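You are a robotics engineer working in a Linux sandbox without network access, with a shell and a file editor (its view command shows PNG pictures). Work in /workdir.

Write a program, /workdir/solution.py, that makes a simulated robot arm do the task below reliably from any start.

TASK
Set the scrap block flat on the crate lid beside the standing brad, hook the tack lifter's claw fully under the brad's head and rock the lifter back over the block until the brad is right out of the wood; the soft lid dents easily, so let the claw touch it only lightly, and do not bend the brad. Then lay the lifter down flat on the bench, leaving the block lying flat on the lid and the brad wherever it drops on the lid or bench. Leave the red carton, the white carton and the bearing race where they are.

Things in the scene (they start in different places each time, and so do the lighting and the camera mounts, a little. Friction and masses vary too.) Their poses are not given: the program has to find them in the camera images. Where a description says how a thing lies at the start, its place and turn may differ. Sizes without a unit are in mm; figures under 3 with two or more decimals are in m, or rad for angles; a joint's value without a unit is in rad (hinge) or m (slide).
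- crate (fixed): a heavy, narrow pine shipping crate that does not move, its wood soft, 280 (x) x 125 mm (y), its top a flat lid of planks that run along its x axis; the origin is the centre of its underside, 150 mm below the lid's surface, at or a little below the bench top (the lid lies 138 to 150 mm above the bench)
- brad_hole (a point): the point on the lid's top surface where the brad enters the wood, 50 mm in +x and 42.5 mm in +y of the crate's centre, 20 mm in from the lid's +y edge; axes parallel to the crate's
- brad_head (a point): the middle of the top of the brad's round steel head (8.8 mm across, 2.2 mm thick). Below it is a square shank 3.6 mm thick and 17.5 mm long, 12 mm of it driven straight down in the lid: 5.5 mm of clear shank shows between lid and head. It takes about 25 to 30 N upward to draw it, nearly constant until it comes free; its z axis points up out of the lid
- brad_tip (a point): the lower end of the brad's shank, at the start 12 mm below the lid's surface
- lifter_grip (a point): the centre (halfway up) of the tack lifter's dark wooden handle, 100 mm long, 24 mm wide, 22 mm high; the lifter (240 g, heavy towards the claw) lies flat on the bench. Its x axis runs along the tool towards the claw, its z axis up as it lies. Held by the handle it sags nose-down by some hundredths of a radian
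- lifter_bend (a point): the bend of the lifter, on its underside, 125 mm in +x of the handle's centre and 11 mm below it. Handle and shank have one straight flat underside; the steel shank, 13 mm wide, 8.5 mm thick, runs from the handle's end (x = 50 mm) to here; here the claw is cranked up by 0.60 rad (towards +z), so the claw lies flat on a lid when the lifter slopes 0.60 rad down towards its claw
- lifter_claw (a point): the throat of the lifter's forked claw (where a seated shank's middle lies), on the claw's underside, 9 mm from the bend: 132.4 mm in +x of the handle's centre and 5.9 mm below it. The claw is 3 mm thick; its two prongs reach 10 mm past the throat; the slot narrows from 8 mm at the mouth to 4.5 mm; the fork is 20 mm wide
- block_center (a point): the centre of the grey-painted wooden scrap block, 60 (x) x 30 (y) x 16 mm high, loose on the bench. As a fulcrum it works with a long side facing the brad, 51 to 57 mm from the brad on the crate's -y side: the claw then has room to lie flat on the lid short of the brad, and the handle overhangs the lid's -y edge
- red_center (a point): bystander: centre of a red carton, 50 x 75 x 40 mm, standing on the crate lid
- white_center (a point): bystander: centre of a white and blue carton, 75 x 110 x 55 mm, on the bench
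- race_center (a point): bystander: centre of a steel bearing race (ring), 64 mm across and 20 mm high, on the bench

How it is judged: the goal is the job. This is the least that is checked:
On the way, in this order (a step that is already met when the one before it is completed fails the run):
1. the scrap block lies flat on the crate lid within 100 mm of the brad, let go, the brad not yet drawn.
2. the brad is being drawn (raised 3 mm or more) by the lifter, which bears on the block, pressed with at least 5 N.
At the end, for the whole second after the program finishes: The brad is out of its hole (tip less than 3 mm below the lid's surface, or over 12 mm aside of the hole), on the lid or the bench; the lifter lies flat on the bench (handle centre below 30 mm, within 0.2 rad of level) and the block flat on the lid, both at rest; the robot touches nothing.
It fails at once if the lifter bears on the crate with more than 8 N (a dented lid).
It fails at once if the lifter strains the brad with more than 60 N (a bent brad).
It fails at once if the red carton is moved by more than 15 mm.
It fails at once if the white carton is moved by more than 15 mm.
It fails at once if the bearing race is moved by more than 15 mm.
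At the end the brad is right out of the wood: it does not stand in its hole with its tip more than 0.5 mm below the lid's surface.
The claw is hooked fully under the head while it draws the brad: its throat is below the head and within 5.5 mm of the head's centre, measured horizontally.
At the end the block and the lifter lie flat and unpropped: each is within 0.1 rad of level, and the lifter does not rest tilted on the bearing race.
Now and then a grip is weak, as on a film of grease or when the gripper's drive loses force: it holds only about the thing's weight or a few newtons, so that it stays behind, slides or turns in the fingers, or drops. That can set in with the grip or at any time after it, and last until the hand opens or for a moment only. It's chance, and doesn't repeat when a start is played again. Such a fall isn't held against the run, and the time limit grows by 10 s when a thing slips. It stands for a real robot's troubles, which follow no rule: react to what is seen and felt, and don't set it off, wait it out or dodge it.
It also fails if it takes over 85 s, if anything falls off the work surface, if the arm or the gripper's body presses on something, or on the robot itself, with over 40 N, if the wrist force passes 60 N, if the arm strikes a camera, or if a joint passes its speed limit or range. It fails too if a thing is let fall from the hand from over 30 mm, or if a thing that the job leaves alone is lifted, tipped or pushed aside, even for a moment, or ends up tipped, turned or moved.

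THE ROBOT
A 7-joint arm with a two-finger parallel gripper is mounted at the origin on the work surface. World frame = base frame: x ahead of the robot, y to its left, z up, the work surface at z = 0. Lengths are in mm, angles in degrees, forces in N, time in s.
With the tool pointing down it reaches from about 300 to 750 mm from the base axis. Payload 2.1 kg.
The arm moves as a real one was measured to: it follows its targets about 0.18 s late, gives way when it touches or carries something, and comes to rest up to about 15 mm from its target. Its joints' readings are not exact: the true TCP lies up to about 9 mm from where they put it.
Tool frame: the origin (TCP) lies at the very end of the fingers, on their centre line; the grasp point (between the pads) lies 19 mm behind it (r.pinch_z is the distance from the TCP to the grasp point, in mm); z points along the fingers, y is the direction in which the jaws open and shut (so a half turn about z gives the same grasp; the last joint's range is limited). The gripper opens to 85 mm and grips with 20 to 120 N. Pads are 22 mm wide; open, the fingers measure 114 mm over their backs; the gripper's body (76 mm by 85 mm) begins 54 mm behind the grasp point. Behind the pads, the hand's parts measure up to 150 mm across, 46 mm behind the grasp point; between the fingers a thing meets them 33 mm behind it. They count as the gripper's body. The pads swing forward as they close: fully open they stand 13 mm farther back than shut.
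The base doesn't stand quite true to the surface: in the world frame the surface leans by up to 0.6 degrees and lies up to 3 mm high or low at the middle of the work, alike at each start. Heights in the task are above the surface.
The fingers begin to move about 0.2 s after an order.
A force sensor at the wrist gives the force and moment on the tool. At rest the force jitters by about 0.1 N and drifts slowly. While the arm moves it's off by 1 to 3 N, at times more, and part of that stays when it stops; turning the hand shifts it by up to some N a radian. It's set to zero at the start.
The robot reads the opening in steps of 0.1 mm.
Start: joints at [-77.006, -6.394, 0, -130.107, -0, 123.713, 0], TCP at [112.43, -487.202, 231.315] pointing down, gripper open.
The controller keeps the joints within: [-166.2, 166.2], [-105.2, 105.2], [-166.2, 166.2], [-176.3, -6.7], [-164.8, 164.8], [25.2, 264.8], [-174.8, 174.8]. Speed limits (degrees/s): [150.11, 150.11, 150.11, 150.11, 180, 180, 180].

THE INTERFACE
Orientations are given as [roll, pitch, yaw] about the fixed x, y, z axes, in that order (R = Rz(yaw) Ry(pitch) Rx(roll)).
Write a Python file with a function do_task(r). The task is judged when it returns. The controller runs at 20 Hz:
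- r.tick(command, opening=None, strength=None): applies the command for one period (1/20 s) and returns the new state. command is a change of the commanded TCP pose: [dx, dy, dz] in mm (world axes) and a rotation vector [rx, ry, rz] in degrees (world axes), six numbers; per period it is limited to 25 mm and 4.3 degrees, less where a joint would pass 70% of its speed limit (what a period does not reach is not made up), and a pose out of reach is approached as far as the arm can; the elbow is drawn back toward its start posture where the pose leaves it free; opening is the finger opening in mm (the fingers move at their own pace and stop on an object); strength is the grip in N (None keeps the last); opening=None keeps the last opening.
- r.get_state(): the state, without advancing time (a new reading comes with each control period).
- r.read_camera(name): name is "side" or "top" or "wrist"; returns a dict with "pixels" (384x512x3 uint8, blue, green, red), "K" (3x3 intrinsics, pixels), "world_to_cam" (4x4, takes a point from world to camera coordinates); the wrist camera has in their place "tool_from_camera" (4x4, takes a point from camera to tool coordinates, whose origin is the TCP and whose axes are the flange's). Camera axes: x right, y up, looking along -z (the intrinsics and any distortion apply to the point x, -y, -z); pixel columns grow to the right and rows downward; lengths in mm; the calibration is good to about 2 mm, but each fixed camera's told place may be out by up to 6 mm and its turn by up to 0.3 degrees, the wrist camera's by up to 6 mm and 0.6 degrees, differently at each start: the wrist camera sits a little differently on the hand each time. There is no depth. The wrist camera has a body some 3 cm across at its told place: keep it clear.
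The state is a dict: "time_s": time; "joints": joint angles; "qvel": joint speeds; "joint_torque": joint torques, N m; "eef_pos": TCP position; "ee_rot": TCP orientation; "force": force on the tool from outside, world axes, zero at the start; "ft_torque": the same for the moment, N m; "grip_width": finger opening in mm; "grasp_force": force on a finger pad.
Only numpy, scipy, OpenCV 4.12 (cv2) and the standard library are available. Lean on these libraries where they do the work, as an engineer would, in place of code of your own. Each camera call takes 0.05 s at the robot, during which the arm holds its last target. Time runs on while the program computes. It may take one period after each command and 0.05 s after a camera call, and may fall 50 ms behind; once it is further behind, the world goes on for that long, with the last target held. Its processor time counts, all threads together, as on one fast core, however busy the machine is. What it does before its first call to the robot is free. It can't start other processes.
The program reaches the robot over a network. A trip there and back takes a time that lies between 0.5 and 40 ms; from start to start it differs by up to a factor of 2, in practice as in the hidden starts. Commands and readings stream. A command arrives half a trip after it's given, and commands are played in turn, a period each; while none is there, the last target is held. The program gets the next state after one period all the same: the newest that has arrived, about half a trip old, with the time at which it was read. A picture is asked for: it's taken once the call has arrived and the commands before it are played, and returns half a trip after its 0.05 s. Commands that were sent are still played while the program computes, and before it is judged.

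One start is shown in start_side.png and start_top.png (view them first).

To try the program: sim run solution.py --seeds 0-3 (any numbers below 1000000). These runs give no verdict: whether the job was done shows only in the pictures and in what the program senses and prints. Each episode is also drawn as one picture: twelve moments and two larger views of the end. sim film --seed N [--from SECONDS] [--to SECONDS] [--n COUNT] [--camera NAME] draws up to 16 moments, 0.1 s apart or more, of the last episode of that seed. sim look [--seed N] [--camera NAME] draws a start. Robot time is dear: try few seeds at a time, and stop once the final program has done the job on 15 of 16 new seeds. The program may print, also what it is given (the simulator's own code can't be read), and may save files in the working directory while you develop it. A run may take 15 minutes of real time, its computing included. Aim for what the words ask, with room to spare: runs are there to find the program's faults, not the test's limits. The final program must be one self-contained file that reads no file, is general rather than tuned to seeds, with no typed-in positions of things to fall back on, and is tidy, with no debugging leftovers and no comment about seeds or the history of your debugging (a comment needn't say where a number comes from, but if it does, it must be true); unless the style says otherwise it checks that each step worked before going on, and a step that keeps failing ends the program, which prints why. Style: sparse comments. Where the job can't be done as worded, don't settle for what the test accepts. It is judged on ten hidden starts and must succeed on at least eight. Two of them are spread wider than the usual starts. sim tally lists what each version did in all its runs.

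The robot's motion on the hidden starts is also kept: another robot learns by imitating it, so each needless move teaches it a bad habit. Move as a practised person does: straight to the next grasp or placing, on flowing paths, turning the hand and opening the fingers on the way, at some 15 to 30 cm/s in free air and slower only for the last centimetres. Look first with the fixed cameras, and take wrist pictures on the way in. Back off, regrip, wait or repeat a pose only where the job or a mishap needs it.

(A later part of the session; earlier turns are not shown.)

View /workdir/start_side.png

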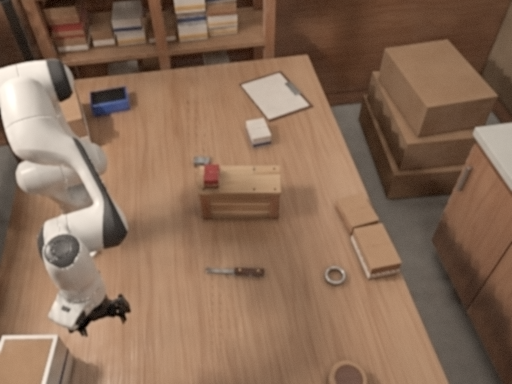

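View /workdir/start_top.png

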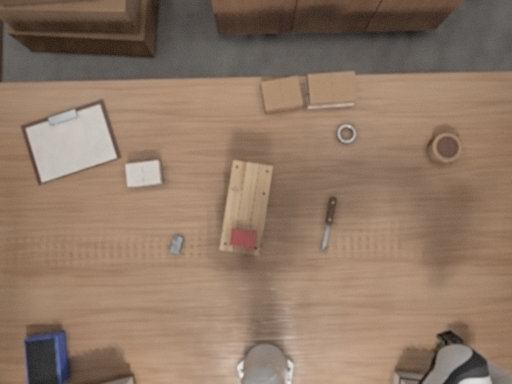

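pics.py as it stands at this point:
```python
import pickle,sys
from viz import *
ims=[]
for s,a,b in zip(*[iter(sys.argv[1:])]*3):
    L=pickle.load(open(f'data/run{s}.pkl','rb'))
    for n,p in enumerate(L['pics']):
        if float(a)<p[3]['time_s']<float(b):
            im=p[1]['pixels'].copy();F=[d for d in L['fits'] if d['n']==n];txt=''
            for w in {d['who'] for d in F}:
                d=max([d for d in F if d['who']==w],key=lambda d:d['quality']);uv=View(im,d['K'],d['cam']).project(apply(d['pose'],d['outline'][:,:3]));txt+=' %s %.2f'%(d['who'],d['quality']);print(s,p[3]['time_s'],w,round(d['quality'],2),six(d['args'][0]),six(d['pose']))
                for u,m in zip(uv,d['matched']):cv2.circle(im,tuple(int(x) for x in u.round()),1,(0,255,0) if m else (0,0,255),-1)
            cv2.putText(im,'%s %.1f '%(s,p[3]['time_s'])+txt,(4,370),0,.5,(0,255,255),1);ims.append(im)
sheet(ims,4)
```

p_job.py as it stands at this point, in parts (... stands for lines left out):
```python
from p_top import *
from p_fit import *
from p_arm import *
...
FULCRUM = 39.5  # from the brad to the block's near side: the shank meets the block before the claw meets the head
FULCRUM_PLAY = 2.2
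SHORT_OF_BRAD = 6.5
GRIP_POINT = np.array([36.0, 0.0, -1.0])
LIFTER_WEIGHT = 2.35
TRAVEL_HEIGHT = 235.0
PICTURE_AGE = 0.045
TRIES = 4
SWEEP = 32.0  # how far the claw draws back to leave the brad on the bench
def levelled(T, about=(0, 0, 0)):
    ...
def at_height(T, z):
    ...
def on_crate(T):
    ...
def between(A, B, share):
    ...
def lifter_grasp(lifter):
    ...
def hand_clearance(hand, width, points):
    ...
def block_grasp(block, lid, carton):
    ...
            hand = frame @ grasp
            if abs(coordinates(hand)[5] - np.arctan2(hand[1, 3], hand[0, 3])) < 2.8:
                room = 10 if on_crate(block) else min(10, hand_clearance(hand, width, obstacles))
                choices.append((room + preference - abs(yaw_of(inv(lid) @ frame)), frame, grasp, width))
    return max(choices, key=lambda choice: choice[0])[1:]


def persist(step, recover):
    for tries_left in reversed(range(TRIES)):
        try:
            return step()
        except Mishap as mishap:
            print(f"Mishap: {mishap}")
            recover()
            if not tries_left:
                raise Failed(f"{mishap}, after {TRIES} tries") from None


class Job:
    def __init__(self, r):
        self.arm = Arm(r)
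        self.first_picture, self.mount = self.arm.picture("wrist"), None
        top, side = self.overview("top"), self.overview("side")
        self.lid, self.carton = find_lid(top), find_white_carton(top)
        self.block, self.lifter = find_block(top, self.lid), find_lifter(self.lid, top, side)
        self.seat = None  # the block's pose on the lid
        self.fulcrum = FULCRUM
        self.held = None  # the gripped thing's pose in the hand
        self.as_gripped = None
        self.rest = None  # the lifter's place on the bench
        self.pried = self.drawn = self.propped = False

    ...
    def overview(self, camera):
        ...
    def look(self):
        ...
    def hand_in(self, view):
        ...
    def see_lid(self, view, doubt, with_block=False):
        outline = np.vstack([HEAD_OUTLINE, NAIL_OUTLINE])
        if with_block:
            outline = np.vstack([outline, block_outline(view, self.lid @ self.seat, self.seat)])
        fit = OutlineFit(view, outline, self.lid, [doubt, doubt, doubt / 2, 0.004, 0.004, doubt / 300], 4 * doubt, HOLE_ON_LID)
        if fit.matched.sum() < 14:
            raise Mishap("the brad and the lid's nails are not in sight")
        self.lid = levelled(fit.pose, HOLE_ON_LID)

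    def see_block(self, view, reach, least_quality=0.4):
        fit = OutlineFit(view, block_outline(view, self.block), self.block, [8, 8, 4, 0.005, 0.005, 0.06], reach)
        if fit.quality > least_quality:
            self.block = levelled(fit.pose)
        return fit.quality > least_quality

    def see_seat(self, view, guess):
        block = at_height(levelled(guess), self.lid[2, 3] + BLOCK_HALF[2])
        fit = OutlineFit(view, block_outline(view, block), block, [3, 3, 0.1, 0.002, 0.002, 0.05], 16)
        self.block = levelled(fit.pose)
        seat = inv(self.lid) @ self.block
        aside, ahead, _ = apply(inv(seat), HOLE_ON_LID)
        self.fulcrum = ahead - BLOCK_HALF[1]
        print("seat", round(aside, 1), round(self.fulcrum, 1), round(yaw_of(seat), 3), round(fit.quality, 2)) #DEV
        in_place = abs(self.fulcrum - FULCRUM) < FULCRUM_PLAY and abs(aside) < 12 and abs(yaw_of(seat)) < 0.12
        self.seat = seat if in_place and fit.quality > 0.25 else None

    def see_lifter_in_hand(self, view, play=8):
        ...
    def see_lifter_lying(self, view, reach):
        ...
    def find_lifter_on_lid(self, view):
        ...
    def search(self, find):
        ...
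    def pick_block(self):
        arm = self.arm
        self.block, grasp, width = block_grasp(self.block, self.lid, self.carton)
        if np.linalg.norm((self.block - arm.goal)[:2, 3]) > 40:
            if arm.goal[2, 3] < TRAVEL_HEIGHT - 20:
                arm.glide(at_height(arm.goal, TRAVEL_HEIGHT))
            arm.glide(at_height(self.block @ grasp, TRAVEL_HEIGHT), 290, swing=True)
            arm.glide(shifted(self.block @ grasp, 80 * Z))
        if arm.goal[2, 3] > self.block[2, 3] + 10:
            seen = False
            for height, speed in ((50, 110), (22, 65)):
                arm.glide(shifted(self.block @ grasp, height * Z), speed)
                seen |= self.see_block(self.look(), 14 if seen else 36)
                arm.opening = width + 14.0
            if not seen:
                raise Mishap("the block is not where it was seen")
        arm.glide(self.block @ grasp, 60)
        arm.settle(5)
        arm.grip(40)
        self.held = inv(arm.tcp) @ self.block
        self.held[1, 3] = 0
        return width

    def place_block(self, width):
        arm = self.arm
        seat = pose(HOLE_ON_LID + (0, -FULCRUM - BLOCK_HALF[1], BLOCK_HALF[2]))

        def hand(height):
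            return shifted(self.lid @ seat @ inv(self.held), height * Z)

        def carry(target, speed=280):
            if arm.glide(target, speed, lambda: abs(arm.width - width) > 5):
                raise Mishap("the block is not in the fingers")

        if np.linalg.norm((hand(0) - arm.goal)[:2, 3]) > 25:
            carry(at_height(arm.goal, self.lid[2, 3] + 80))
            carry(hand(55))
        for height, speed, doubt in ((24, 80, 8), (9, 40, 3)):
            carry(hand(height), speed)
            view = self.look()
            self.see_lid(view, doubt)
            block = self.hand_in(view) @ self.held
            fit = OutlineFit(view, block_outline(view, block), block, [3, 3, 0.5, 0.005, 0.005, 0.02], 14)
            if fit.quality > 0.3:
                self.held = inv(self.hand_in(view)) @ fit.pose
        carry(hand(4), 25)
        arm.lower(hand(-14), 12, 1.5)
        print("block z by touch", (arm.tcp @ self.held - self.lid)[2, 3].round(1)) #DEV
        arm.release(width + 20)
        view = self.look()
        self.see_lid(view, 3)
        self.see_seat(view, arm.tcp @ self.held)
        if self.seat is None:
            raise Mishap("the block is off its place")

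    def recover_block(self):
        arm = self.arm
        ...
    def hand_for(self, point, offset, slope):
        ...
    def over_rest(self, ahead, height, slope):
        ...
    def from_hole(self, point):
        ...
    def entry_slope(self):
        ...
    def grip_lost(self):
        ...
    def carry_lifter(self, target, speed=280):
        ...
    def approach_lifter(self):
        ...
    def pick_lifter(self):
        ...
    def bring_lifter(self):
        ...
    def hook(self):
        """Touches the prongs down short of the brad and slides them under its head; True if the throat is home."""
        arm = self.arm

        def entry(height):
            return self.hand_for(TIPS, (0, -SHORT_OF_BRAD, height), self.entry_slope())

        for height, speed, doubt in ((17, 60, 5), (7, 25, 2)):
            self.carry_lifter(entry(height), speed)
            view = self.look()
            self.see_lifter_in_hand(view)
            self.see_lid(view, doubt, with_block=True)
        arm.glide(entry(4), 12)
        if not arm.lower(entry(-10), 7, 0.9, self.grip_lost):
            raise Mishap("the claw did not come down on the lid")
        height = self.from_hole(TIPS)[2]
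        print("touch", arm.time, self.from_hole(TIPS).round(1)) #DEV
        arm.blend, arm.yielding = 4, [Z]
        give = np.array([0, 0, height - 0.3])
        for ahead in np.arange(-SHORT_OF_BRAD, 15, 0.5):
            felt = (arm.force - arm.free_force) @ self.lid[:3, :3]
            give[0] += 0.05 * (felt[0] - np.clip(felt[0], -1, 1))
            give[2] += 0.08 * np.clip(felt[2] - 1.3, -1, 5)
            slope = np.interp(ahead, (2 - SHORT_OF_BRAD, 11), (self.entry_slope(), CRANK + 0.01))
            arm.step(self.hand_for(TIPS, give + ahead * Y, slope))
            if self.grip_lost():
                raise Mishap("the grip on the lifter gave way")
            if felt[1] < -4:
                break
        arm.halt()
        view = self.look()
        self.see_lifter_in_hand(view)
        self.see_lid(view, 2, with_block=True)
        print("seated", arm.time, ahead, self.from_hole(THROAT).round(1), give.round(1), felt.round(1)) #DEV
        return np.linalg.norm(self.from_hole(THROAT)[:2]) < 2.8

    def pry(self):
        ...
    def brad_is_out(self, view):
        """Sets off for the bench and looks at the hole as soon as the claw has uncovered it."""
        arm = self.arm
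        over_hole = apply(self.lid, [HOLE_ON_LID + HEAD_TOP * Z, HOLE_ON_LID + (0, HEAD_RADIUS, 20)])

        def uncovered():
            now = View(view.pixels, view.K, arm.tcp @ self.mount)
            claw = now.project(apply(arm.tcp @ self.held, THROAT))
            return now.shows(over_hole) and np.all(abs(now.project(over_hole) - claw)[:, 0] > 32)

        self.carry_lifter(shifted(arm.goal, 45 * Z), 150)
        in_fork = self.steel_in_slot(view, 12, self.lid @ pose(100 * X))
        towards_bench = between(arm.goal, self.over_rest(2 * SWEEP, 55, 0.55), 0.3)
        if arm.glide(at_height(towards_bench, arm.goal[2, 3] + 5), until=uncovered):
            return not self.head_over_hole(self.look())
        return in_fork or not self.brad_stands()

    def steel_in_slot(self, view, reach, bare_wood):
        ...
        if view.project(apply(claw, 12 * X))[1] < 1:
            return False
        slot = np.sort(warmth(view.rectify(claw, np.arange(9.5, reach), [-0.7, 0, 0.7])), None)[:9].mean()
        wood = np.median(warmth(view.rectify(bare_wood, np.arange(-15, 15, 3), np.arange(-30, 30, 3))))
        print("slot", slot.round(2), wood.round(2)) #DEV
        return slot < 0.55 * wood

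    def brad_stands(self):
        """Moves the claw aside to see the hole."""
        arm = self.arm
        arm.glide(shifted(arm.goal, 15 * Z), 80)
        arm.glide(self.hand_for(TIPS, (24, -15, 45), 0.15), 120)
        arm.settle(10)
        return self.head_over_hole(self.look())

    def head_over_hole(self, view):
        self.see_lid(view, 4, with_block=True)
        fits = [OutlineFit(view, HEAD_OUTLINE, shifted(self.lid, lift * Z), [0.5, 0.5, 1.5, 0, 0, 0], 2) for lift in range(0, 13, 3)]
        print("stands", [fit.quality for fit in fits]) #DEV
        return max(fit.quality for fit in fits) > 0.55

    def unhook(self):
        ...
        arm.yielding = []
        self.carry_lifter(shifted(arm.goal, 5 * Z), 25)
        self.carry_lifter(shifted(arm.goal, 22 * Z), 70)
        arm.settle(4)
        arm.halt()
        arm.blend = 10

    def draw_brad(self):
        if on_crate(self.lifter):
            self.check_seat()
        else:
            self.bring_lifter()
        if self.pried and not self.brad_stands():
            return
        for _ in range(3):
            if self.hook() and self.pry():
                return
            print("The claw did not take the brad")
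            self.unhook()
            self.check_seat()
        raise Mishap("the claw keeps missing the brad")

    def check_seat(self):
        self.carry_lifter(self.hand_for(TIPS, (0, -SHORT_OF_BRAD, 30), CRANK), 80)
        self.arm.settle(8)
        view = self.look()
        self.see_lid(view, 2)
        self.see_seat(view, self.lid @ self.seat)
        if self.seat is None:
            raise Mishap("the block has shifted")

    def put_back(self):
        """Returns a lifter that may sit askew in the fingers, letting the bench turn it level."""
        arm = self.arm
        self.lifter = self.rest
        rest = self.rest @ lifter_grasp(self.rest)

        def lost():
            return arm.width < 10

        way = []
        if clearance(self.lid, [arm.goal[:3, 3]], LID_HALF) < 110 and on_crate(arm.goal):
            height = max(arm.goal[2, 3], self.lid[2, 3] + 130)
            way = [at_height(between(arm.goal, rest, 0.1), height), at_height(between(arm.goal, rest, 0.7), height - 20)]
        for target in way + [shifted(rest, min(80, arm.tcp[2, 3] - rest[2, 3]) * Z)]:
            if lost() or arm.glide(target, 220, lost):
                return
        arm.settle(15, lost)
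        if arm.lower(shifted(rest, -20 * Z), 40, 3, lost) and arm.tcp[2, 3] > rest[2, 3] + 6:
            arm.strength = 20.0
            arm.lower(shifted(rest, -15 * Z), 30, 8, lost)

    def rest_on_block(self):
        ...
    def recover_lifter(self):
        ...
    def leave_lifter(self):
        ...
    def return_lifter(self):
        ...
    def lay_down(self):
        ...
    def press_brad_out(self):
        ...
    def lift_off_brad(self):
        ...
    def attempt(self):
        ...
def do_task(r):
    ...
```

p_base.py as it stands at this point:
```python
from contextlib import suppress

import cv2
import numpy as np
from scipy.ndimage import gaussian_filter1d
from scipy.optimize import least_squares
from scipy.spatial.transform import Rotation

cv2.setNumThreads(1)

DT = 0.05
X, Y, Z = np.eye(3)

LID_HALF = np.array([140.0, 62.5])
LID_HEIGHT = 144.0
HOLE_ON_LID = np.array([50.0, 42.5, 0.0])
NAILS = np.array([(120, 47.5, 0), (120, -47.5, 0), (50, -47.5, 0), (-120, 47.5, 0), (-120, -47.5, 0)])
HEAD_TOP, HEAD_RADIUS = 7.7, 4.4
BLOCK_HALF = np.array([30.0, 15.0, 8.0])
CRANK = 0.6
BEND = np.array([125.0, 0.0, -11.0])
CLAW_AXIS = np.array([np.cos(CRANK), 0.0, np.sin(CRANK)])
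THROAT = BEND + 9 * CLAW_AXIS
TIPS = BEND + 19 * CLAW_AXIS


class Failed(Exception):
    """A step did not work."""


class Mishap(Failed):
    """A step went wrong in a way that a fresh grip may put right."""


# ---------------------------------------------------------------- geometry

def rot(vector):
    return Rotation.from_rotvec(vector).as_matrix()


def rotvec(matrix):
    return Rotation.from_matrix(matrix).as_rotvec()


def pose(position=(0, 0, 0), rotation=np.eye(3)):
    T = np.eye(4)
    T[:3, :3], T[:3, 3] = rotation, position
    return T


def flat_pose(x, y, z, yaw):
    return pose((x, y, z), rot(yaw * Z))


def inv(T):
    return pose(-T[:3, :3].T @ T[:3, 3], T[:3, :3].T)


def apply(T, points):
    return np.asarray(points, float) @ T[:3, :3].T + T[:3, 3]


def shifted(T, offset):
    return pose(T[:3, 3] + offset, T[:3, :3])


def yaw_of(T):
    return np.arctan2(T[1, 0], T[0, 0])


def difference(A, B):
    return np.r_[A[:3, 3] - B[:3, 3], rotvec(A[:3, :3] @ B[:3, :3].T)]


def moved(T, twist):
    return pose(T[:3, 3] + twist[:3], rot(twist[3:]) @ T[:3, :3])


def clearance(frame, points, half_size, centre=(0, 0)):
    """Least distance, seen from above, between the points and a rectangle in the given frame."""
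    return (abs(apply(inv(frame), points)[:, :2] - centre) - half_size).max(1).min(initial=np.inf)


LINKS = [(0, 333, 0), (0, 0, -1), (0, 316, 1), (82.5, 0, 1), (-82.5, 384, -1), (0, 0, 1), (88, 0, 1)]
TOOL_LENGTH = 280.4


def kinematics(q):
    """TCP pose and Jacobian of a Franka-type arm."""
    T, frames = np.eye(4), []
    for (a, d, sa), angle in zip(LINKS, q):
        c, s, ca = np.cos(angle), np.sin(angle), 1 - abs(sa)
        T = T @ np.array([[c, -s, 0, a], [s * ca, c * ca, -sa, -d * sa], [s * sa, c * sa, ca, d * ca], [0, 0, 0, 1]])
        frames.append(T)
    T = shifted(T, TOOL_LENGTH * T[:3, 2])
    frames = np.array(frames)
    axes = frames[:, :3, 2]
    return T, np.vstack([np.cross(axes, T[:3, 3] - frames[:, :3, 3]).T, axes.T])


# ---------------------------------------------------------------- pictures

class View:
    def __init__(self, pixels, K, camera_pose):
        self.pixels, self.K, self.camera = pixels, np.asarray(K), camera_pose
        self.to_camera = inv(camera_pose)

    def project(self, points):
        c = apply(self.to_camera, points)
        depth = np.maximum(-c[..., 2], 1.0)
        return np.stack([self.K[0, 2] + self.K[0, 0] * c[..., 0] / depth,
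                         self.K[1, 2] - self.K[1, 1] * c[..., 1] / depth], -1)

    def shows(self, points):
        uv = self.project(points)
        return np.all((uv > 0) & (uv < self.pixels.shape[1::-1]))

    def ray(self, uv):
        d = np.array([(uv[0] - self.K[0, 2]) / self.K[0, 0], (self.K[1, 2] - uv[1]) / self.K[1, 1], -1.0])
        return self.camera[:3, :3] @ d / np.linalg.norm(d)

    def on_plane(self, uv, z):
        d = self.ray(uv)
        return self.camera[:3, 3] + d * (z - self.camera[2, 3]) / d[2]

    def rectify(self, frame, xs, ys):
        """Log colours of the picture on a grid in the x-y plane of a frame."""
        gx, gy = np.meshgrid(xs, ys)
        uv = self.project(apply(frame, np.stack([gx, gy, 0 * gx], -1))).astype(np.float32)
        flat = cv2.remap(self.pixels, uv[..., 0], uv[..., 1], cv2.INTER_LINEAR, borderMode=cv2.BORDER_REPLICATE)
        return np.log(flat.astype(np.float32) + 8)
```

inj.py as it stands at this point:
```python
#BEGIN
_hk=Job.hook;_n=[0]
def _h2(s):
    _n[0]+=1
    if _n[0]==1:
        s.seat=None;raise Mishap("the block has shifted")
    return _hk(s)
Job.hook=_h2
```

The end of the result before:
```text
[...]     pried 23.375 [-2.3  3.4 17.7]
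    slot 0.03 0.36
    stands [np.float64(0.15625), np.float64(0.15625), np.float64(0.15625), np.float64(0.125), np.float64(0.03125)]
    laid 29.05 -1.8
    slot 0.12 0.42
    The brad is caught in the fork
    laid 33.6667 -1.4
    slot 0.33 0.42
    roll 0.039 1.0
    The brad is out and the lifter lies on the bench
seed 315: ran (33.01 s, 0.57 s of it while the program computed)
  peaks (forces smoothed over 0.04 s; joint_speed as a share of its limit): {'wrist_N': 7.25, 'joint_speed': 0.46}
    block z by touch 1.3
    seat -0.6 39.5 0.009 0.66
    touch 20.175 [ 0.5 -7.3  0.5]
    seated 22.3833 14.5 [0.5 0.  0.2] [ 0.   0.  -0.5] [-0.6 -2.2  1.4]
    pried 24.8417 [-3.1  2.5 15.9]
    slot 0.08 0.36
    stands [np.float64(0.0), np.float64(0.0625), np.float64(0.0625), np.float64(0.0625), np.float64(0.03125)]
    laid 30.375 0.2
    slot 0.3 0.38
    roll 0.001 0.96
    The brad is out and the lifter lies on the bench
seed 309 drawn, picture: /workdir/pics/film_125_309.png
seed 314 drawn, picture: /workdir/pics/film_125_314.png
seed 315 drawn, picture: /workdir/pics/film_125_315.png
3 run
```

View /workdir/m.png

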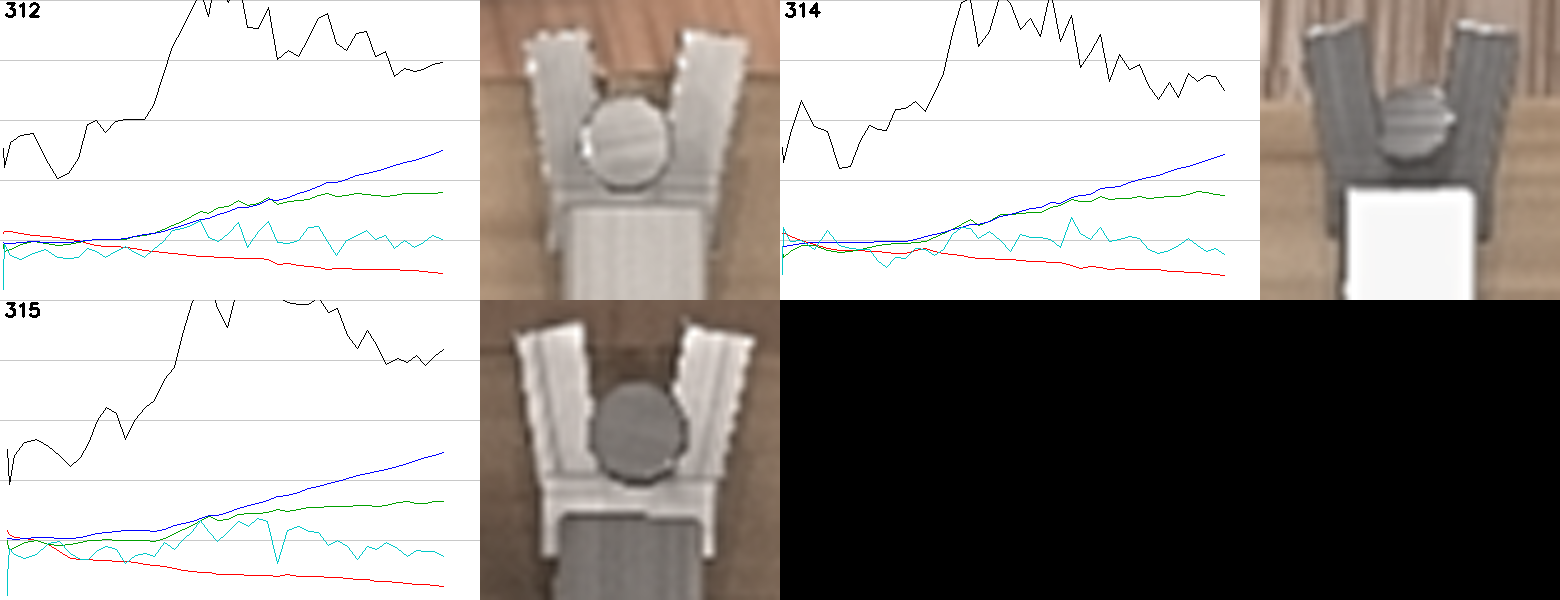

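```bash
cd /workdir && python3 pics.py 309 4 25 315 6 12; sed -n 1,64p p_top.py
```

View /workdir/m.png

```text
309 5.1 calibrate_mount 1.0 [0. 0. 0. 0. 0. 0.] [-4.47  2.59  0.38  0.1   0.07  0.22]
309 5.1 see_block 0.67 [370.86 394.65   8.     0.     0.    29.18] [366.44 401.43  12.45  -0.05  -0.01  29.73]
309 5.525 see_block 0.66 [366.44 401.43  12.45   0.     0.    29.73] [365.27 402.4   12.86  -0.18  -0.05  29.66]
309 9.1417 see_lid 0.4 [625.47 180.39 144.     0.     0.     3.  ] [617.87 180.06 143.7   -0.05  -0.02   2.21]
309 9.1417 place_block 0.62 [671.86 174.69 197.92   0.02   0.46   3.35] [671.86 175.29 197.58  -0.29   0.38   2.61]
309 9.5583 see_lid 0.35 [617.87 180.06 143.69   0.     0.     2.21] [616.04 181.38 143.07   0.02  -0.     2.13]
309 9.5583 place_block 0.84 [676.63 170.67 174.3   -0.31  -0.09   2.15] [676.61 170.83 174.39  -0.47  -0.15   2.48]
309 10.3167 see_seat 0.43 [670.21 170.12 149.87   0.     0.     2.39] [674.49 164.95 149.87  -0.01   0.     2.49]
309 10.3167 see_lid 0.37 [616.04 181.38 143.08   0.     0.     2.13] [615.94 182.59 141.88   0.02   0.03   1.14]
309 11.0333 see_block 0.57 [674.49 164.95 149.87   0.     0.     2.49] [675.19 158.75 142.82  -0.03  -0.04   1.95]
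309 11.3 see_block 0.57 [675.19 158.75 142.82   0.     0.     1.95] [675.1  159.06 141.96  -0.01  -0.03   1.75]
309 11.7667 see_block 0.55 [675.1  159.06 141.96   0.     0.     1.75] [673.65 161.69 147.68   0.01  -0.01   1.97]
309 14.0833 see_lid 0.39 [615.94 182.59 141.87   0.     0.     1.14] [615.47 182.58 140.49   0.03   0.03   1.84]
309 14.0833 place_block 0.52 [675.96 163.48 148.37  -0.16   0.34   1.34] [671.36 162.   147.72  -0.18   0.26   1.26]
309 14.5 see_lid 0.38 [615.47 182.58 140.49   0.     0.     1.84] [617.21 181.39 138.74   0.11   0.09   2.21]
309 14.5 place_block 0.55 [657.74 170.32 153.29  -0.36   1.42   1.31] [657.51 170.05 152.51  -0.37   1.36   1.43]
309 15.4667 see_seat 0.27 [661.14 171.86 148.98   0.     0.     2.05] [662.77 172.7  148.96  -0.     0.01   2.45]
309 15.4667 see_lid 0.35 [617.21 181.39 138.75   0.     0.     2.21] [615.56 181.94 140.99  -0.09  -0.06   1.3 ]
309 18.0833 see_lifter_lying 0.83 [ 531.85 -357.27   11.      0.      0.    157.7 ] [ 517.7  -360.08   14.06   -0.05   -0.08  158.55]
309 18.55 see_lifter_lying 0.9 [ 517.7  -360.08   14.1     0.      0.    158.55] [ 517.56 -358.22   13.4    -0.01   -0.08  158.44]
309 19.8167 see_lifter_in_hand 0.84 [ 517.25 -358.68   13.24   -0.01   -0.01  158.42] [ 517.55 -358.8    13.02   -0.09   -0.33  158.3 ]
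309 22.3333 see_lifter_in_hand 0.78 [642.51  50.28 290.59   0.13  39.99 100.58] [642.82  50.28 290.52   0.29  40.12 100.84]
309 22.7917 see_lid 0.32 [615.56 181.94 140.98   0.     0.     1.3 ] [616.4  179.94 129.5    0.17  -0.03   0.3 ]
309 22.7917 see_lifter_in_hand 0.65 [666.22 119.89 282.71   0.77  47.05  91.44] [666.48 119.85 282.99   1.    47.3   91.77]
309 23.6583 see_lid 0.34 [616.4  179.94 129.65   0.     0.     0.3 ] [616.11 178.46 131.61  -0.1    0.03   0.43]
309 23.6583 see_lifter_in_hand 0.67 [669.15 126.66 256.96  -0.83  46.92  90.39] [668.89 126.22 256.7   -0.87  45.97  90.3 ]
309 24.625 see_lid 0.15 [616.11 178.46 131.51   0.     0.     0.43] [620.32 173.91 131.98  -0.01   0.07   1.03]
309 24.625 see_lifter_in_hand 0.69 [665.58 117.93 255.69   0.52  45.21  90.4 ] [665.4  118.16 255.98   0.39  45.65  90.21]
315 9.1833 see_lid 0.6 [580.55  57.65 144.     0.     0.     7.  ] [589.98  56.65 148.04  -0.13  -0.08   7.43]
315 9.1833 place_block 0.62 [627.01  58.67 198.6    0.09   0.48   7.56] [627.22  58.43 198.85  -0.2    0.51   6.53]
315 9.55 see_lid 0.48 [589.98  56.65 148.01   0.     0.     7.43] [589.42  57.86 147.66  -0.06  -0.05   7.7 ]
315 9.55 place_block 0.67 [635.96  51.42 179.36  -0.3   -0.1    6.28] [635.68  51.7  179.78  -0.29  -0.04   6.51]
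315 11.6667 see_seat 0.66 [641.63  52.93 155.89   0.     0.     8.13] [641.61  53.47 155.82   0.03   0.01   7.91]
315 11.6667 see_lid 0.52 [589.42  57.86 147.66   0.     0.     7.7 ] [589.42  58.74 147.87   0.02  -0.01   7.41]
from p_base import *
#BEGIN
def warmth(log_colours):
    """High on wood, near zero on steel and grey paint, whatever the light."""
    return log_colours[..., 2] - log_colours[..., 0]


def grey_blobs(view, z):
    """Small grey things within reach, seen on a level plane: centre, long axis, length, width and contrast of each."""
    step = 2.5
    xs, ys = np.arange(150, 880, step), np.arange(-620, 620, step)
    warm = cv2.GaussianBlur(warmth(view.rectify(pose((0, 0, z)), xs, ys)), (0, 0), 0.8)
    wood = cv2.morphologyEx(warm, cv2.MORPH_CLOSE, np.ones((23, 23), np.uint8))
    depth = wood - warm
    peak = cv2.dilate(depth, np.ones((15, 15), np.uint8))
    count, labels, stats, _ = cv2.connectedComponentsWithStats(((depth > 0.12) & (depth > 0.6 * peak)).astype(np.uint8))
    blobs = []
    for i in range(1, count):
        left, top, width, height, area = stats[i]
        if 400 < area * step ** 2 < 3500:
            rows, cols = np.nonzero(labels[top:top + height, left:left + width] == i)
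            points = np.c_[xs[cols + left], ys[rows + top]]
            if np.linalg.norm(points.mean(0)) > 800 or not view.shows(np.c_[points, np.full(area, z)]):
                continue
            spread, axes = np.linalg.eigh(np.cov(points.T))
            blobs.append((points.mean(0), axes[:, 1], *np.sqrt(12 * spread[::-1]), depth[rows + top, cols + left].mean()))
    return blobs


def find_block(view, lid, most_misfit=3.0):
    """The block, lying flat on the bench or on the lid."""
    best, least = None, most_misfit
    for floor in (0.0, lid[2, 3]):
        for centre, axis, length, width, contrast in grey_blobs(view, floor + 12):
            crossing = view.on_plane(view.project(np.r_[centre, floor + 12]), lid[2, 3] + 12)
            before_lid = np.all(abs(apply(inv(lid), crossing)[:2]) < LID_HALF)
            misfit = abs(length - 58) / 10 + abs(width - 29) / 5 + max(0, 0.3 - contrast) * 10
            if before_lid == (floor > 0) and misfit < least:
                best, least = flat_pose(*centre, floor + BLOCK_HALF[2], np.arctan2(axis[1], axis[0])), misfit
    if best is None:
        raise Failed("the block is not in sight, lying flat")
    return best


def find_white_carton(view):
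    """Points that cover the top of the white carton, and of anything like it."""
    xs, ys = np.arange(150, 900, 3.0), np.arange(-620, 620, 3.0)
    warm = cv2.GaussianBlur(warmth(view.rectify(pose((0, 0, 55)), xs, ys)), (0, 0), 0.8)
    palest = cv2.dilate(warm, np.ones((15, 15), np.uint8))
    _, labels = cv2.connectedComponents((warm < 0.6 * palest.min() + 0.4 * np.median(warm)).astype(np.uint8))
    rows, cols = np.nonzero(np.isin(labels, labels[palest < palest.min() + 0.1]) & (labels > 0))
    return np.c_[xs[cols], ys[rows], np.full(len(rows), 55)]


def match_lifter(view, guess, slack):
    """Slides a guess along its axis: the best score for a grey strip with a darker one behind it, and its pose."""
    along, across = np.arange(-70, 170, 2.0), np.arange(-26, 27, 2.0)
    flat = view.rectify(guess, np.arange(-70 - slack, 170 + slack, 2.0), across)
    contrasts = [flat[side * across > 17].mean(0) - flat[abs(across) < 7].mean(0) for side in (1, -1)]
    grey = np.correlate(np.minimum(*map(warmth, contrasts)), (abs(along - 94) < 44) / 44)
    dark = np.correlate(np.clip(np.mean(contrasts, (0, 2)), -0.2, 0.6), (abs(along) < 50) / 50)
    score = np.where(grey > 0.1, 0.5 * dark + grey, 0)
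    return score.max(), guess @ pose((2.0 * score.argmax() - slack) * X)
```

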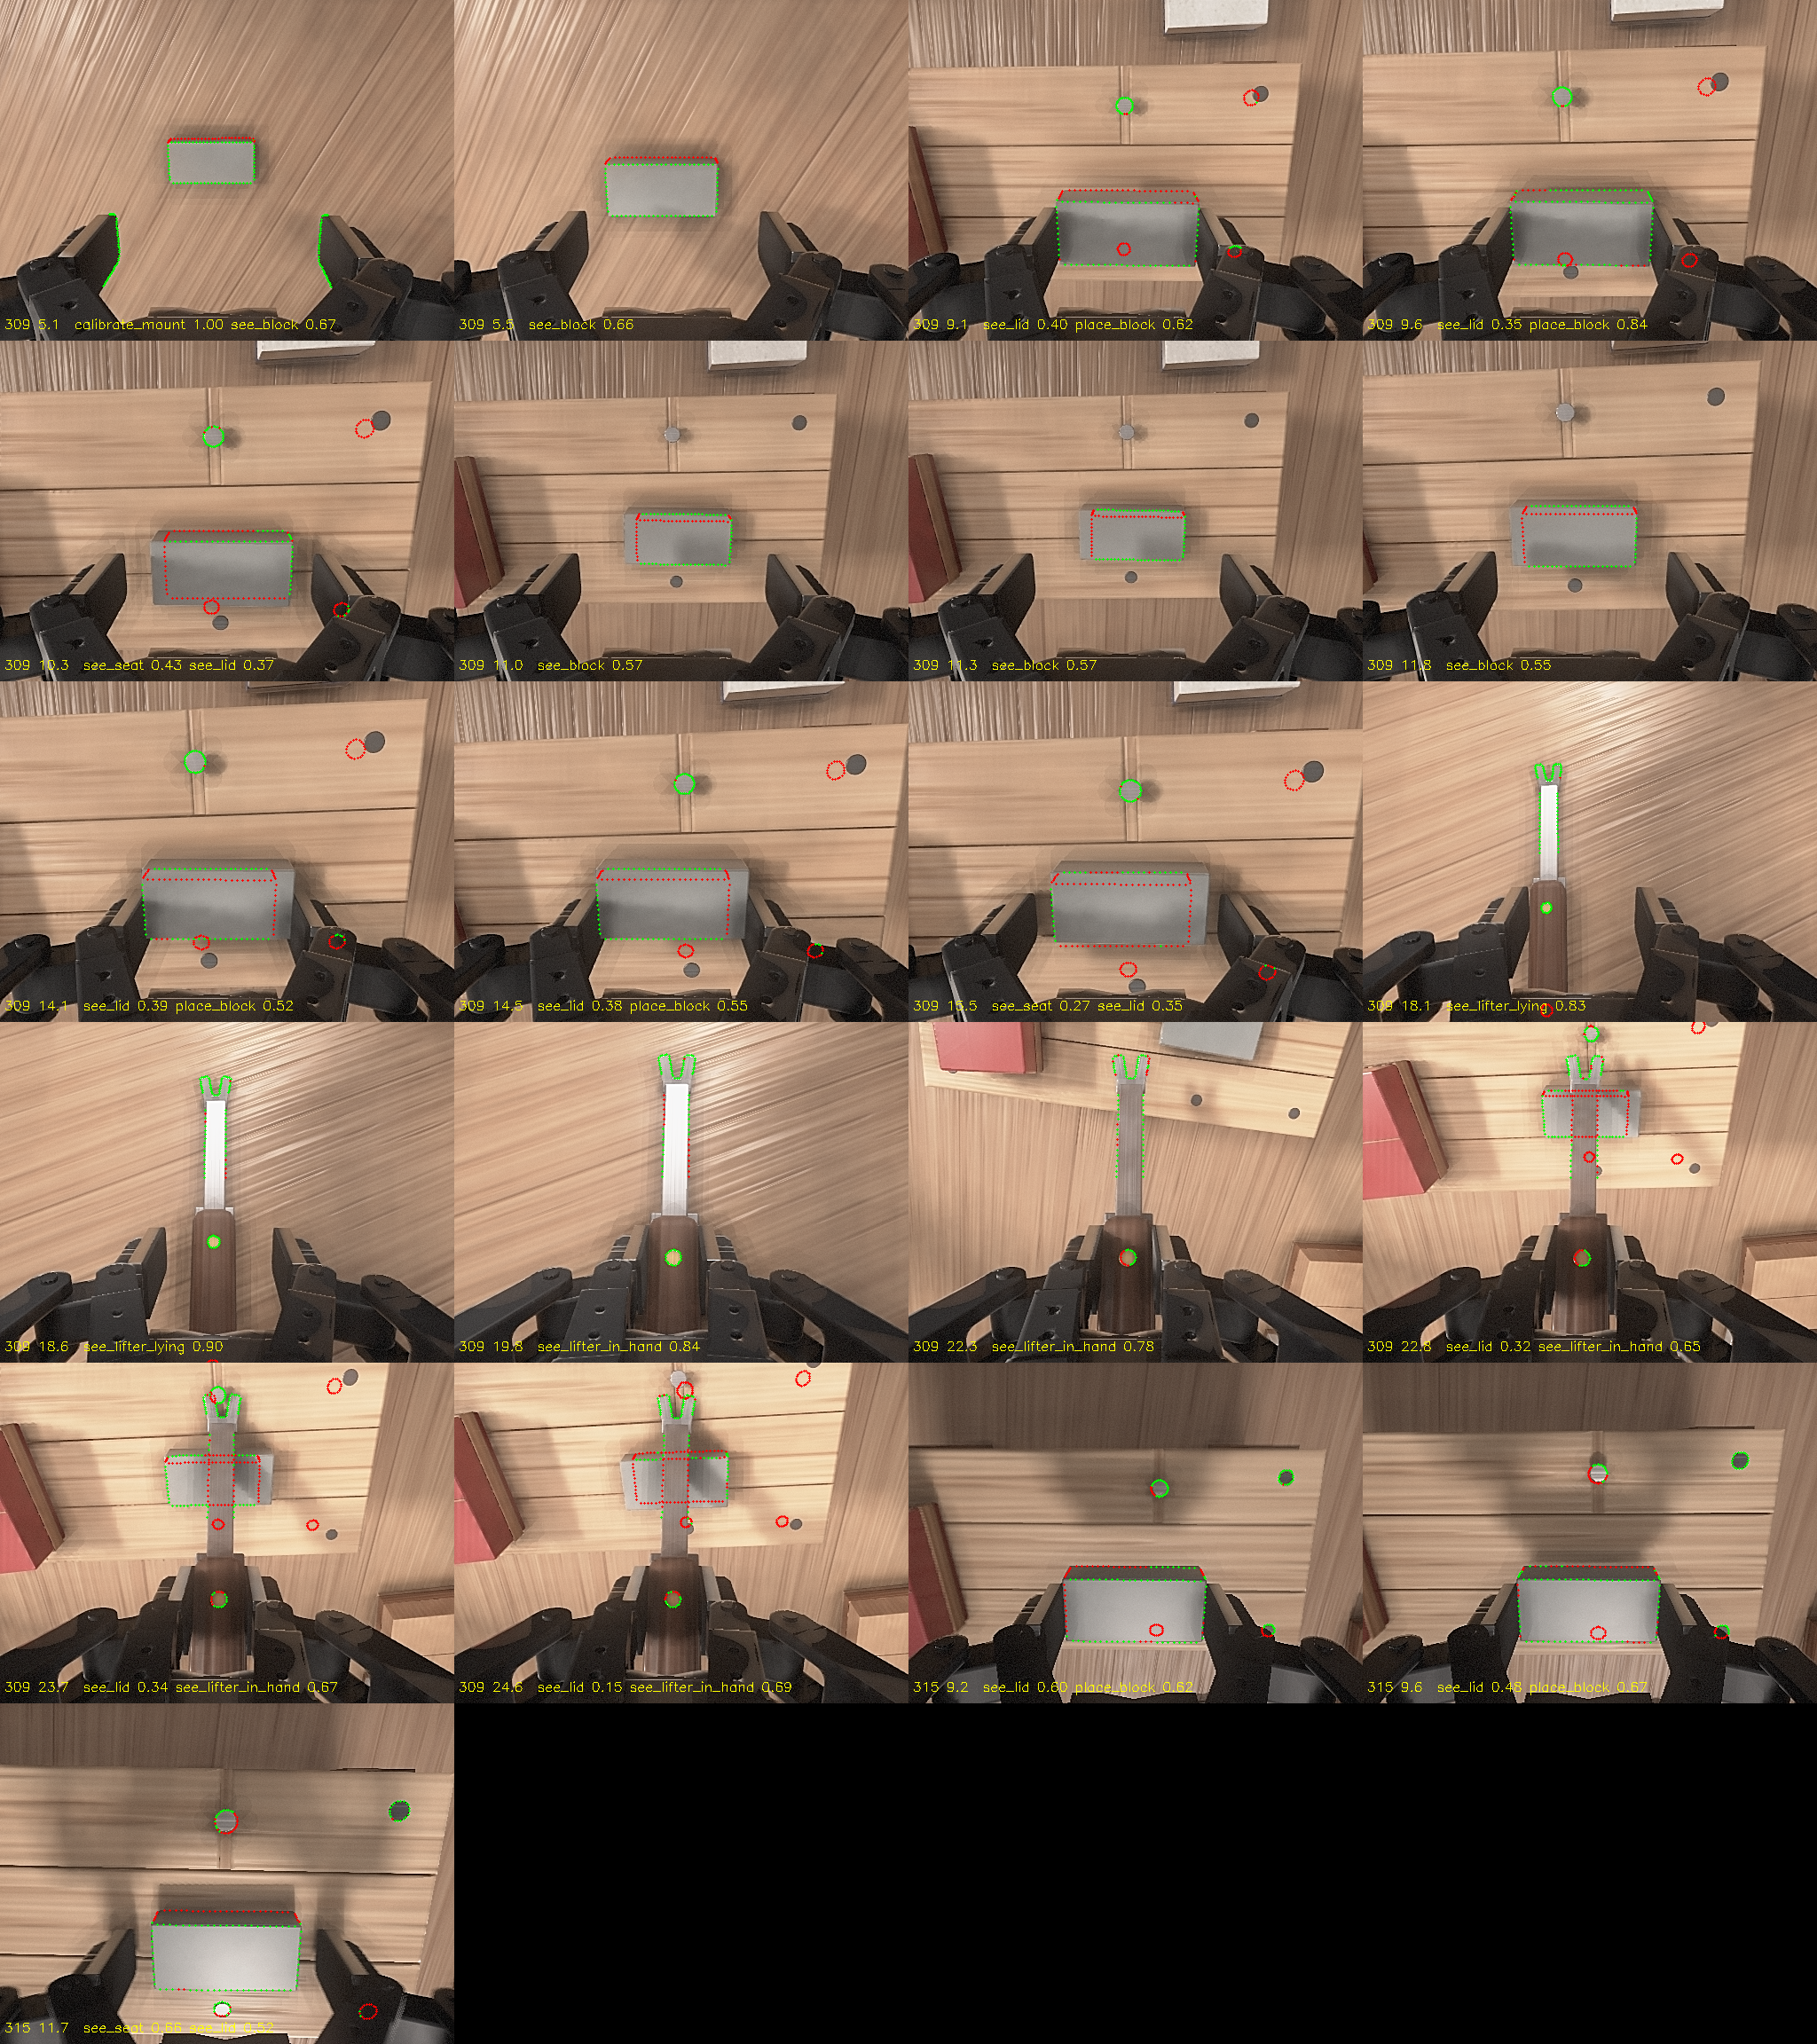

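```bash
cd /workdir && python3 - <<'P'
import pickle,glob,numpy as np
for f in sorted(glob.glob('/workdir/data/run*.pkl')):
    L=pickle.load(open(f,'rb'))
    F=[d for d in L.get('fits',[]) if d['who']=='see_lid']
    if F:print(f[-8:-4],round(F[-1]['pose'][2,3]),round([d for d in L['fits'] if d['who']=='see_block'][1]['pose'][2,3]-8),' | '.join(' '.join('%d'%m.sum() for m in np.split(d['matched'],[32,52,72,92])) for d in F[:8]))
P
```

```text
run1 146 3 16 20 13 3 0 | 18 20 7 15 0 | 10 20 2 19 0 | 20 20 20 7 47 | 17 20 20 1 55 | 15 20 20 1 48
un10 153 3 19 19 12 4 0 | 24 19 9 9 0 | 19 19 1 20 0 | 22 19 20 5 45 | 22 20 20 0 60
n100 148 4 18 18 20 0 0 | 15 20 18 0 0 | 9 19 0 20 0 | 15 2 19 3 62 | 9 15 20 0 71 | 6 20 20 1 67
n102 152 2 18 20 3 16 0 | 18 20 3 20 0 | 13 20 1 20 0 | 0 0 17 0 56 | 2 0 19 0 61 | 9 20 14 0 56 | 4 20 20 0 63
n107 150 4 18 20 20 0 0 | 15 20 20 0 0 | 19 19 3 20 0 | 27 20 20 0 60 | 23 20 20 0 65 | 8 20 20 4 61
un11 150 3 28 16 16 0 0 | 15 20 11 3 0 | 18 20 4 19 0 | 21 16 10 1 46 | 21 20 15 0 56 | 15 20 20 3 47
n111 150 5 16 20 19 0 0 | 13 20 15 0 0 | 15 20 0 20 0 | 17 20 20 0 61 | 19 20 20 0 57 | 22 20 20 2 64 | 1 20 20 3 63
n112 154 3 23 19 1 9 0 | 23 19 0 19 0 | 17 14 0 20 0 | 0 0 12 3 72 | 0 0 18 0 76 | 16 18 20 5 76
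un12 145 7 18 20 5 0 0 | 32 20 2 13 0 | 19 20 5 20 0 | 0 0 19 0 56 | 4 0 18 0 55 | 13 20 16 0 55
un13 154 4 27 20 1 5 0 | 21 20 1 11 0 | 16 20 3 18 0 | 0 0 20 0 64 | 0 0 20 0 65 | 0 0 20 0 0 | 0 0 20 0 65 | 0 0 20 0 66
n132 151 4 19 20 19 0 0 | 19 20 19 0 0 | 16 17 7 11 0 | 19 17 15 0 55 | 21 20 10 0 66 | 12 20 16 0 67
run2 154 6 30 18 6 0 0 | 25 19 1 5 0 | 20 18 0 19 0 | 24 18 18 0 64 | 24 19 19 0 64 | 13 19 19 6 65
n204 148 6 24 20 4 0 0 | 15 20 7 0 0 | 20 18 2 20 0 | 21 20 19 0 62 | 22 20 18 0 70 | 12 20 20 1 61 | 1 20 20 10 59
n205 153 4 24 20 10 3 0 | 20 19 2 11 0 | 17 13 5 18 0 | 23 9 19 4 58 | 20 16 17 0 56 | 12 20 19 0 57 | 0 20 20 13 56
run3 151 6 18 20 7 0 0 | 17 19 12 1 0 | 15 20 2 20 0 | 14 0 17 1 77 | 20 13 20 2 74 | 14 20 18 3 77 | 0 15 20 3 52
n309 135 5 29 1 7 0 0 | 30 0 0 2 0 | 29 0 5 0 0 | 31 0 5 0 0 | 31 0 4 0 0 | 30 0 2 0 0 | 26 0 0 0 34 | 25 0 0 0 42
n312 152 3 21 20 20 0 0 | 19 20 13 0 0 | 17 17 3 19 0 | 14 20 1 19 0 | 20 20 0 5 0 | 16 18 1 20 0 | 6 0 20 0 77 | 17 11 19 0 75
n314 152 5 22 20 7 7 0 | 22 20 9 9 0 | 15 20 1 20 0 | 21 20 20 5 75 | 27 20 20 0 82 | 9 20 20 0 73 | 0 20 20 6 59
n315 149 3 25 19 11 0 0 | 14 20 10 0 0 | 14 19 2 13 0 | 0 0 18 0 56 | 10 0 12 0 55 | 17 20 14 0 57 | 0 14 17 5 62
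Traceback (most recent call last):
  File "<stdin>", line 5, in <module>
IndexError: list index out of range
```

```bash
cd /workdir && python3 - <<'P'
def rep(a,b):
    global s
    assert s.count(a)==1,a
    s=s.replace(a,b)
def span(a,b,new):
    global s
    i=s.index(a);j=s.index(b,i);s=s[:i]+new+s[j:]
s=open('p_job.py').read()
rep('''        fit = OutlineFit(view, outline, self.lid, spread, 4 * doubt, HOLE_ON_LID)
''','''        fit = None
        for turn, rise in product((0, 0.035, -0.035), (0, 8, -8, 15)):
            guess = self.lid @ pose(HOLE_ON_LID + rise * Z, rot(turn * Z)) @ pose(-HOLE_ON_LID)
            other = OutlineFit(view, outline, guess, spread, 4 * doubt, HOLE_ON_LID)
            if fit is None or other.matched.sum() > fit.matched.sum() + 8:
                fit = other
            if landmarks_matched(fit) >= 2:
                break
        if rise or turn: print("lid retry", turn, rise, landmarks_matched(fit)) #DEV
''')
rep('''def persist(''','''def landmarks_matched(fit):
    """How many of the brad's head, the three nails and the block a fit of the lid has found."""
    counts = [part.sum() for part in np.split(fit.matched, len(HEAD_OUTLINE) + len(NAIL_OUTLINE) // 3 * np.arange(4))]
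    return np.greater(counts, (7, 12, 12, 12, 43)).sum()


def persist(''')
rep('''                raise Mishap("the block is not where it was seen")
''','''                raise Mishap("the block is not where it was seen")
        if not self.lid_measured and not on_crate(self.block):
            self.lid = at_height(self.lid, self.block[2, 3] - BLOCK_HALF[2] + LID_HEIGHT)
''')
rep("        self.lid = levelled(fit.pose, HOLE_ON_LID)\n","        self.lid, self.lid_measured = levelled(fit.pose, HOLE_ON_LID), True\n")
rep("self.pried = self.drawn =","self.lid_measured = self.pried = self.drawn =")
rep('''        arm.blend, arm.yielding = 4, [Z]
''','''        if height > 4.5:
            return False
        arm.blend, arm.yielding = 4, [Z]
''')
span("    def brad_stands(","    def head_over_hole",'''    def survey_lid(self):
        """Moves the claw aside to see the hole and the block."""
        self.carry_lifter(self.hand_for(TIPS, (24, -15, 45), 0.2), 120)
        self.arm.settle(8)
        return self.look()

''')
rep("return in_fork or not self.brad_stands()","return in_fork or not self.head_over_hole(self.survey_lid())")
span("    def draw_brad(","    def put_back",'''    def draw_brad(self):
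        if not on_crate(self.lifter):
            self.bring_lifter()
        for again in (self.pried or on_crate(self.lifter), True, True):
            if again:
                view = self.survey_lid()
                if self.pried and not self.head_over_hole(view):
                    return
                self.see_lid(view, 3)
                self.see_seat(view, self.lid @ self.seat, FULCRUM_PLAY + 0.8)
                if self.seat is None:
                    raise Mishap("the block has shifted")
                self.carry_lifter(self.hand_for(TIPS, (0, -SHORT_OF_BRAD - 4, 36), self.entry_slope()), 120)
            if self.hook() and self.pry():
                return
            print("The claw did not take the brad")
            self.unhook()
        raise Mishap("the claw keeps missing the brad")

''')
rep("def see_seat(self, view, guess):","def see_seat(self, view, guess, play=FULCRUM_PLAY):")
rep("abs(self.fulcrum - FULCRUM) < FULCRUM_PLAY","-play < self.fulcrum - FULCRUM < FULCRUM_PLAY")
s=s.replace(", FULCRUM_PLAY + 0.8)",")").replace(", play=FULCRUM_PLAY):","):").replace("-play < self.fulcrum - FULCRUM < FULCRUM_PLAY","abs(self.fulcrum - FULCRUM) < FULCRUM_PLAY")
rep('''        if not on_crate(self.lifter):
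            self.bring_lifter()
''','''        if self.seat is None:
            raise Mishap("the block has shifted")
        if not on_crate(self.lifter):
            self.bring_lifter()
''')
open('p_job.py','w').write(s)
s=open('p_base.py').read()
rep("from contextlib import suppress\n","from contextlib import suppress\nfrom itertools import product\n")
open('p_base.py','w').write(s)
open('inj.py','w').write('''#BEGIN
_hk=Job.hook;_n=[0]
def _h2(s):
    _n[0]+=1
    return _hk(s) and _n[0]>1
Job.hook=_h2
''')
P
cat > lidt.py <<'P'
import pickle,glob,time
from p_job import *
import p_job
p_job.print=lambda *a:0
rng=np.random.default_rng(0)
for f in sorted(glob.glob('data/run*.pkl')):
    L=pickle.load(open(f,'rb'));F=[d for d in L.get('fits',[]) if d['who']=='see_lid']
    if not F:continue
    d=F[0];v=View(d['px'],d['K'],d['cam']);j=Job.__new__(Job);j.lid=d['args'][0];j.see_lid(v,8);T=j.lid;o=[];t=time.time()
    for k in range(12):
        j.lid=T@pose(HOLE_ON_LID+rng.uniform(-1,1,3)*[8,8,10],rot(rng.uniform(-.05,.05)*Z))@pose(-HOLE_ON_LID);j.see_lid(v,8);o.append(np.linalg.norm(apply(j.lid,HOLE_ON_LID)-apply(T,HOLE_ON_LID)))
    print(f,T[2,3].round(1),round(yaw_of(inv(d['args'][0])@T),3),np.sort(o)[-4:].round(1),round((time.time()-t)/12,3))
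P
python3 lidt.py
```

```text
data/run1.pkl 147.6 0.012 [0.3 0.4 0.4 1.1] 0.116
data/run10.pkl 153.8 0.012 [0.2 0.3 0.3 0.4] 0.254
data/run100.pkl 147.3 0.007 [0.2 0.2 0.4 0.4] 0.109
data/run102.pkl 152.4 0.018 [0.1 0.1 0.2 0.2] 0.158
data/run107.pkl 150.7 0.009 [0.3 0.3 0.3 0.4] 0.079
data/run11.pkl 150.8 0.002 [0.5 0.5 0.5 0.6] 0.114
data/run111.pkl 150.0 0.024 [0.6 1.1 1.2 1.6] 0.076
data/run112.pkl 152.0 0.013 [0.2 0.2 0.2 1.4] 0.045
data/run12.pkl 147.1 0.01 [0.9 1.2 1.4 2.1] 0.083
data/run13.pkl 153.5 0.008 [0.3 0.3 0.4 0.4] 0.054
data/run132.pkl 151.6 0.011 [0.5 0.5 0.6 0.6] 0.077
data/run2.pkl 154.2 0.01 [0.3 0.4 0.4 0.5] 0.07
data/run204.pkl 149.2 0.007 [1.  1.1 1.1 1.2] 0.072
data/run205.pkl 154.8 0.006 [0.3 0.3 0.3 0.4] 0.131
data/run3.pkl 151.3 0.015 [0.5 1.1 1.1 7.2] 0.06
data/run309.pkl 143.7 -0.014 [12.9 13.9 14.  14. ] 0.389
data/run312.pkl 151.7 0.017 [0.3 0.3 0.4 0.4] 0.079
data/run314.pkl 153.3 0.009 [0.4 0.4 0.4 0.5] 0.076
data/run315.pkl 148.0 0.008 [0.2 0.3 0.3 0.4] 0.152
data/run4.pkl 154.6 0.008 [0.2 0.3 0.3 2.2] 0.108
data/run5.pkl 149.6 0.004 [0.3 0.3 0.4 0.4] 0.056
data/run6.pkl 148.8 0.003 [0.2 0.3 0.3 1.1] 0.164
data/run7.pkl 153.0 0.014 [0.4 0.4 0.5 0.5] 0.087
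data/run8.pkl 147.7 0.02 [0.4 0.4 0.4 1. ] 0.101
data/run9.pkl 149.4 0.002 [ 0.3  0.4  2.4 12.1] 0.118
```

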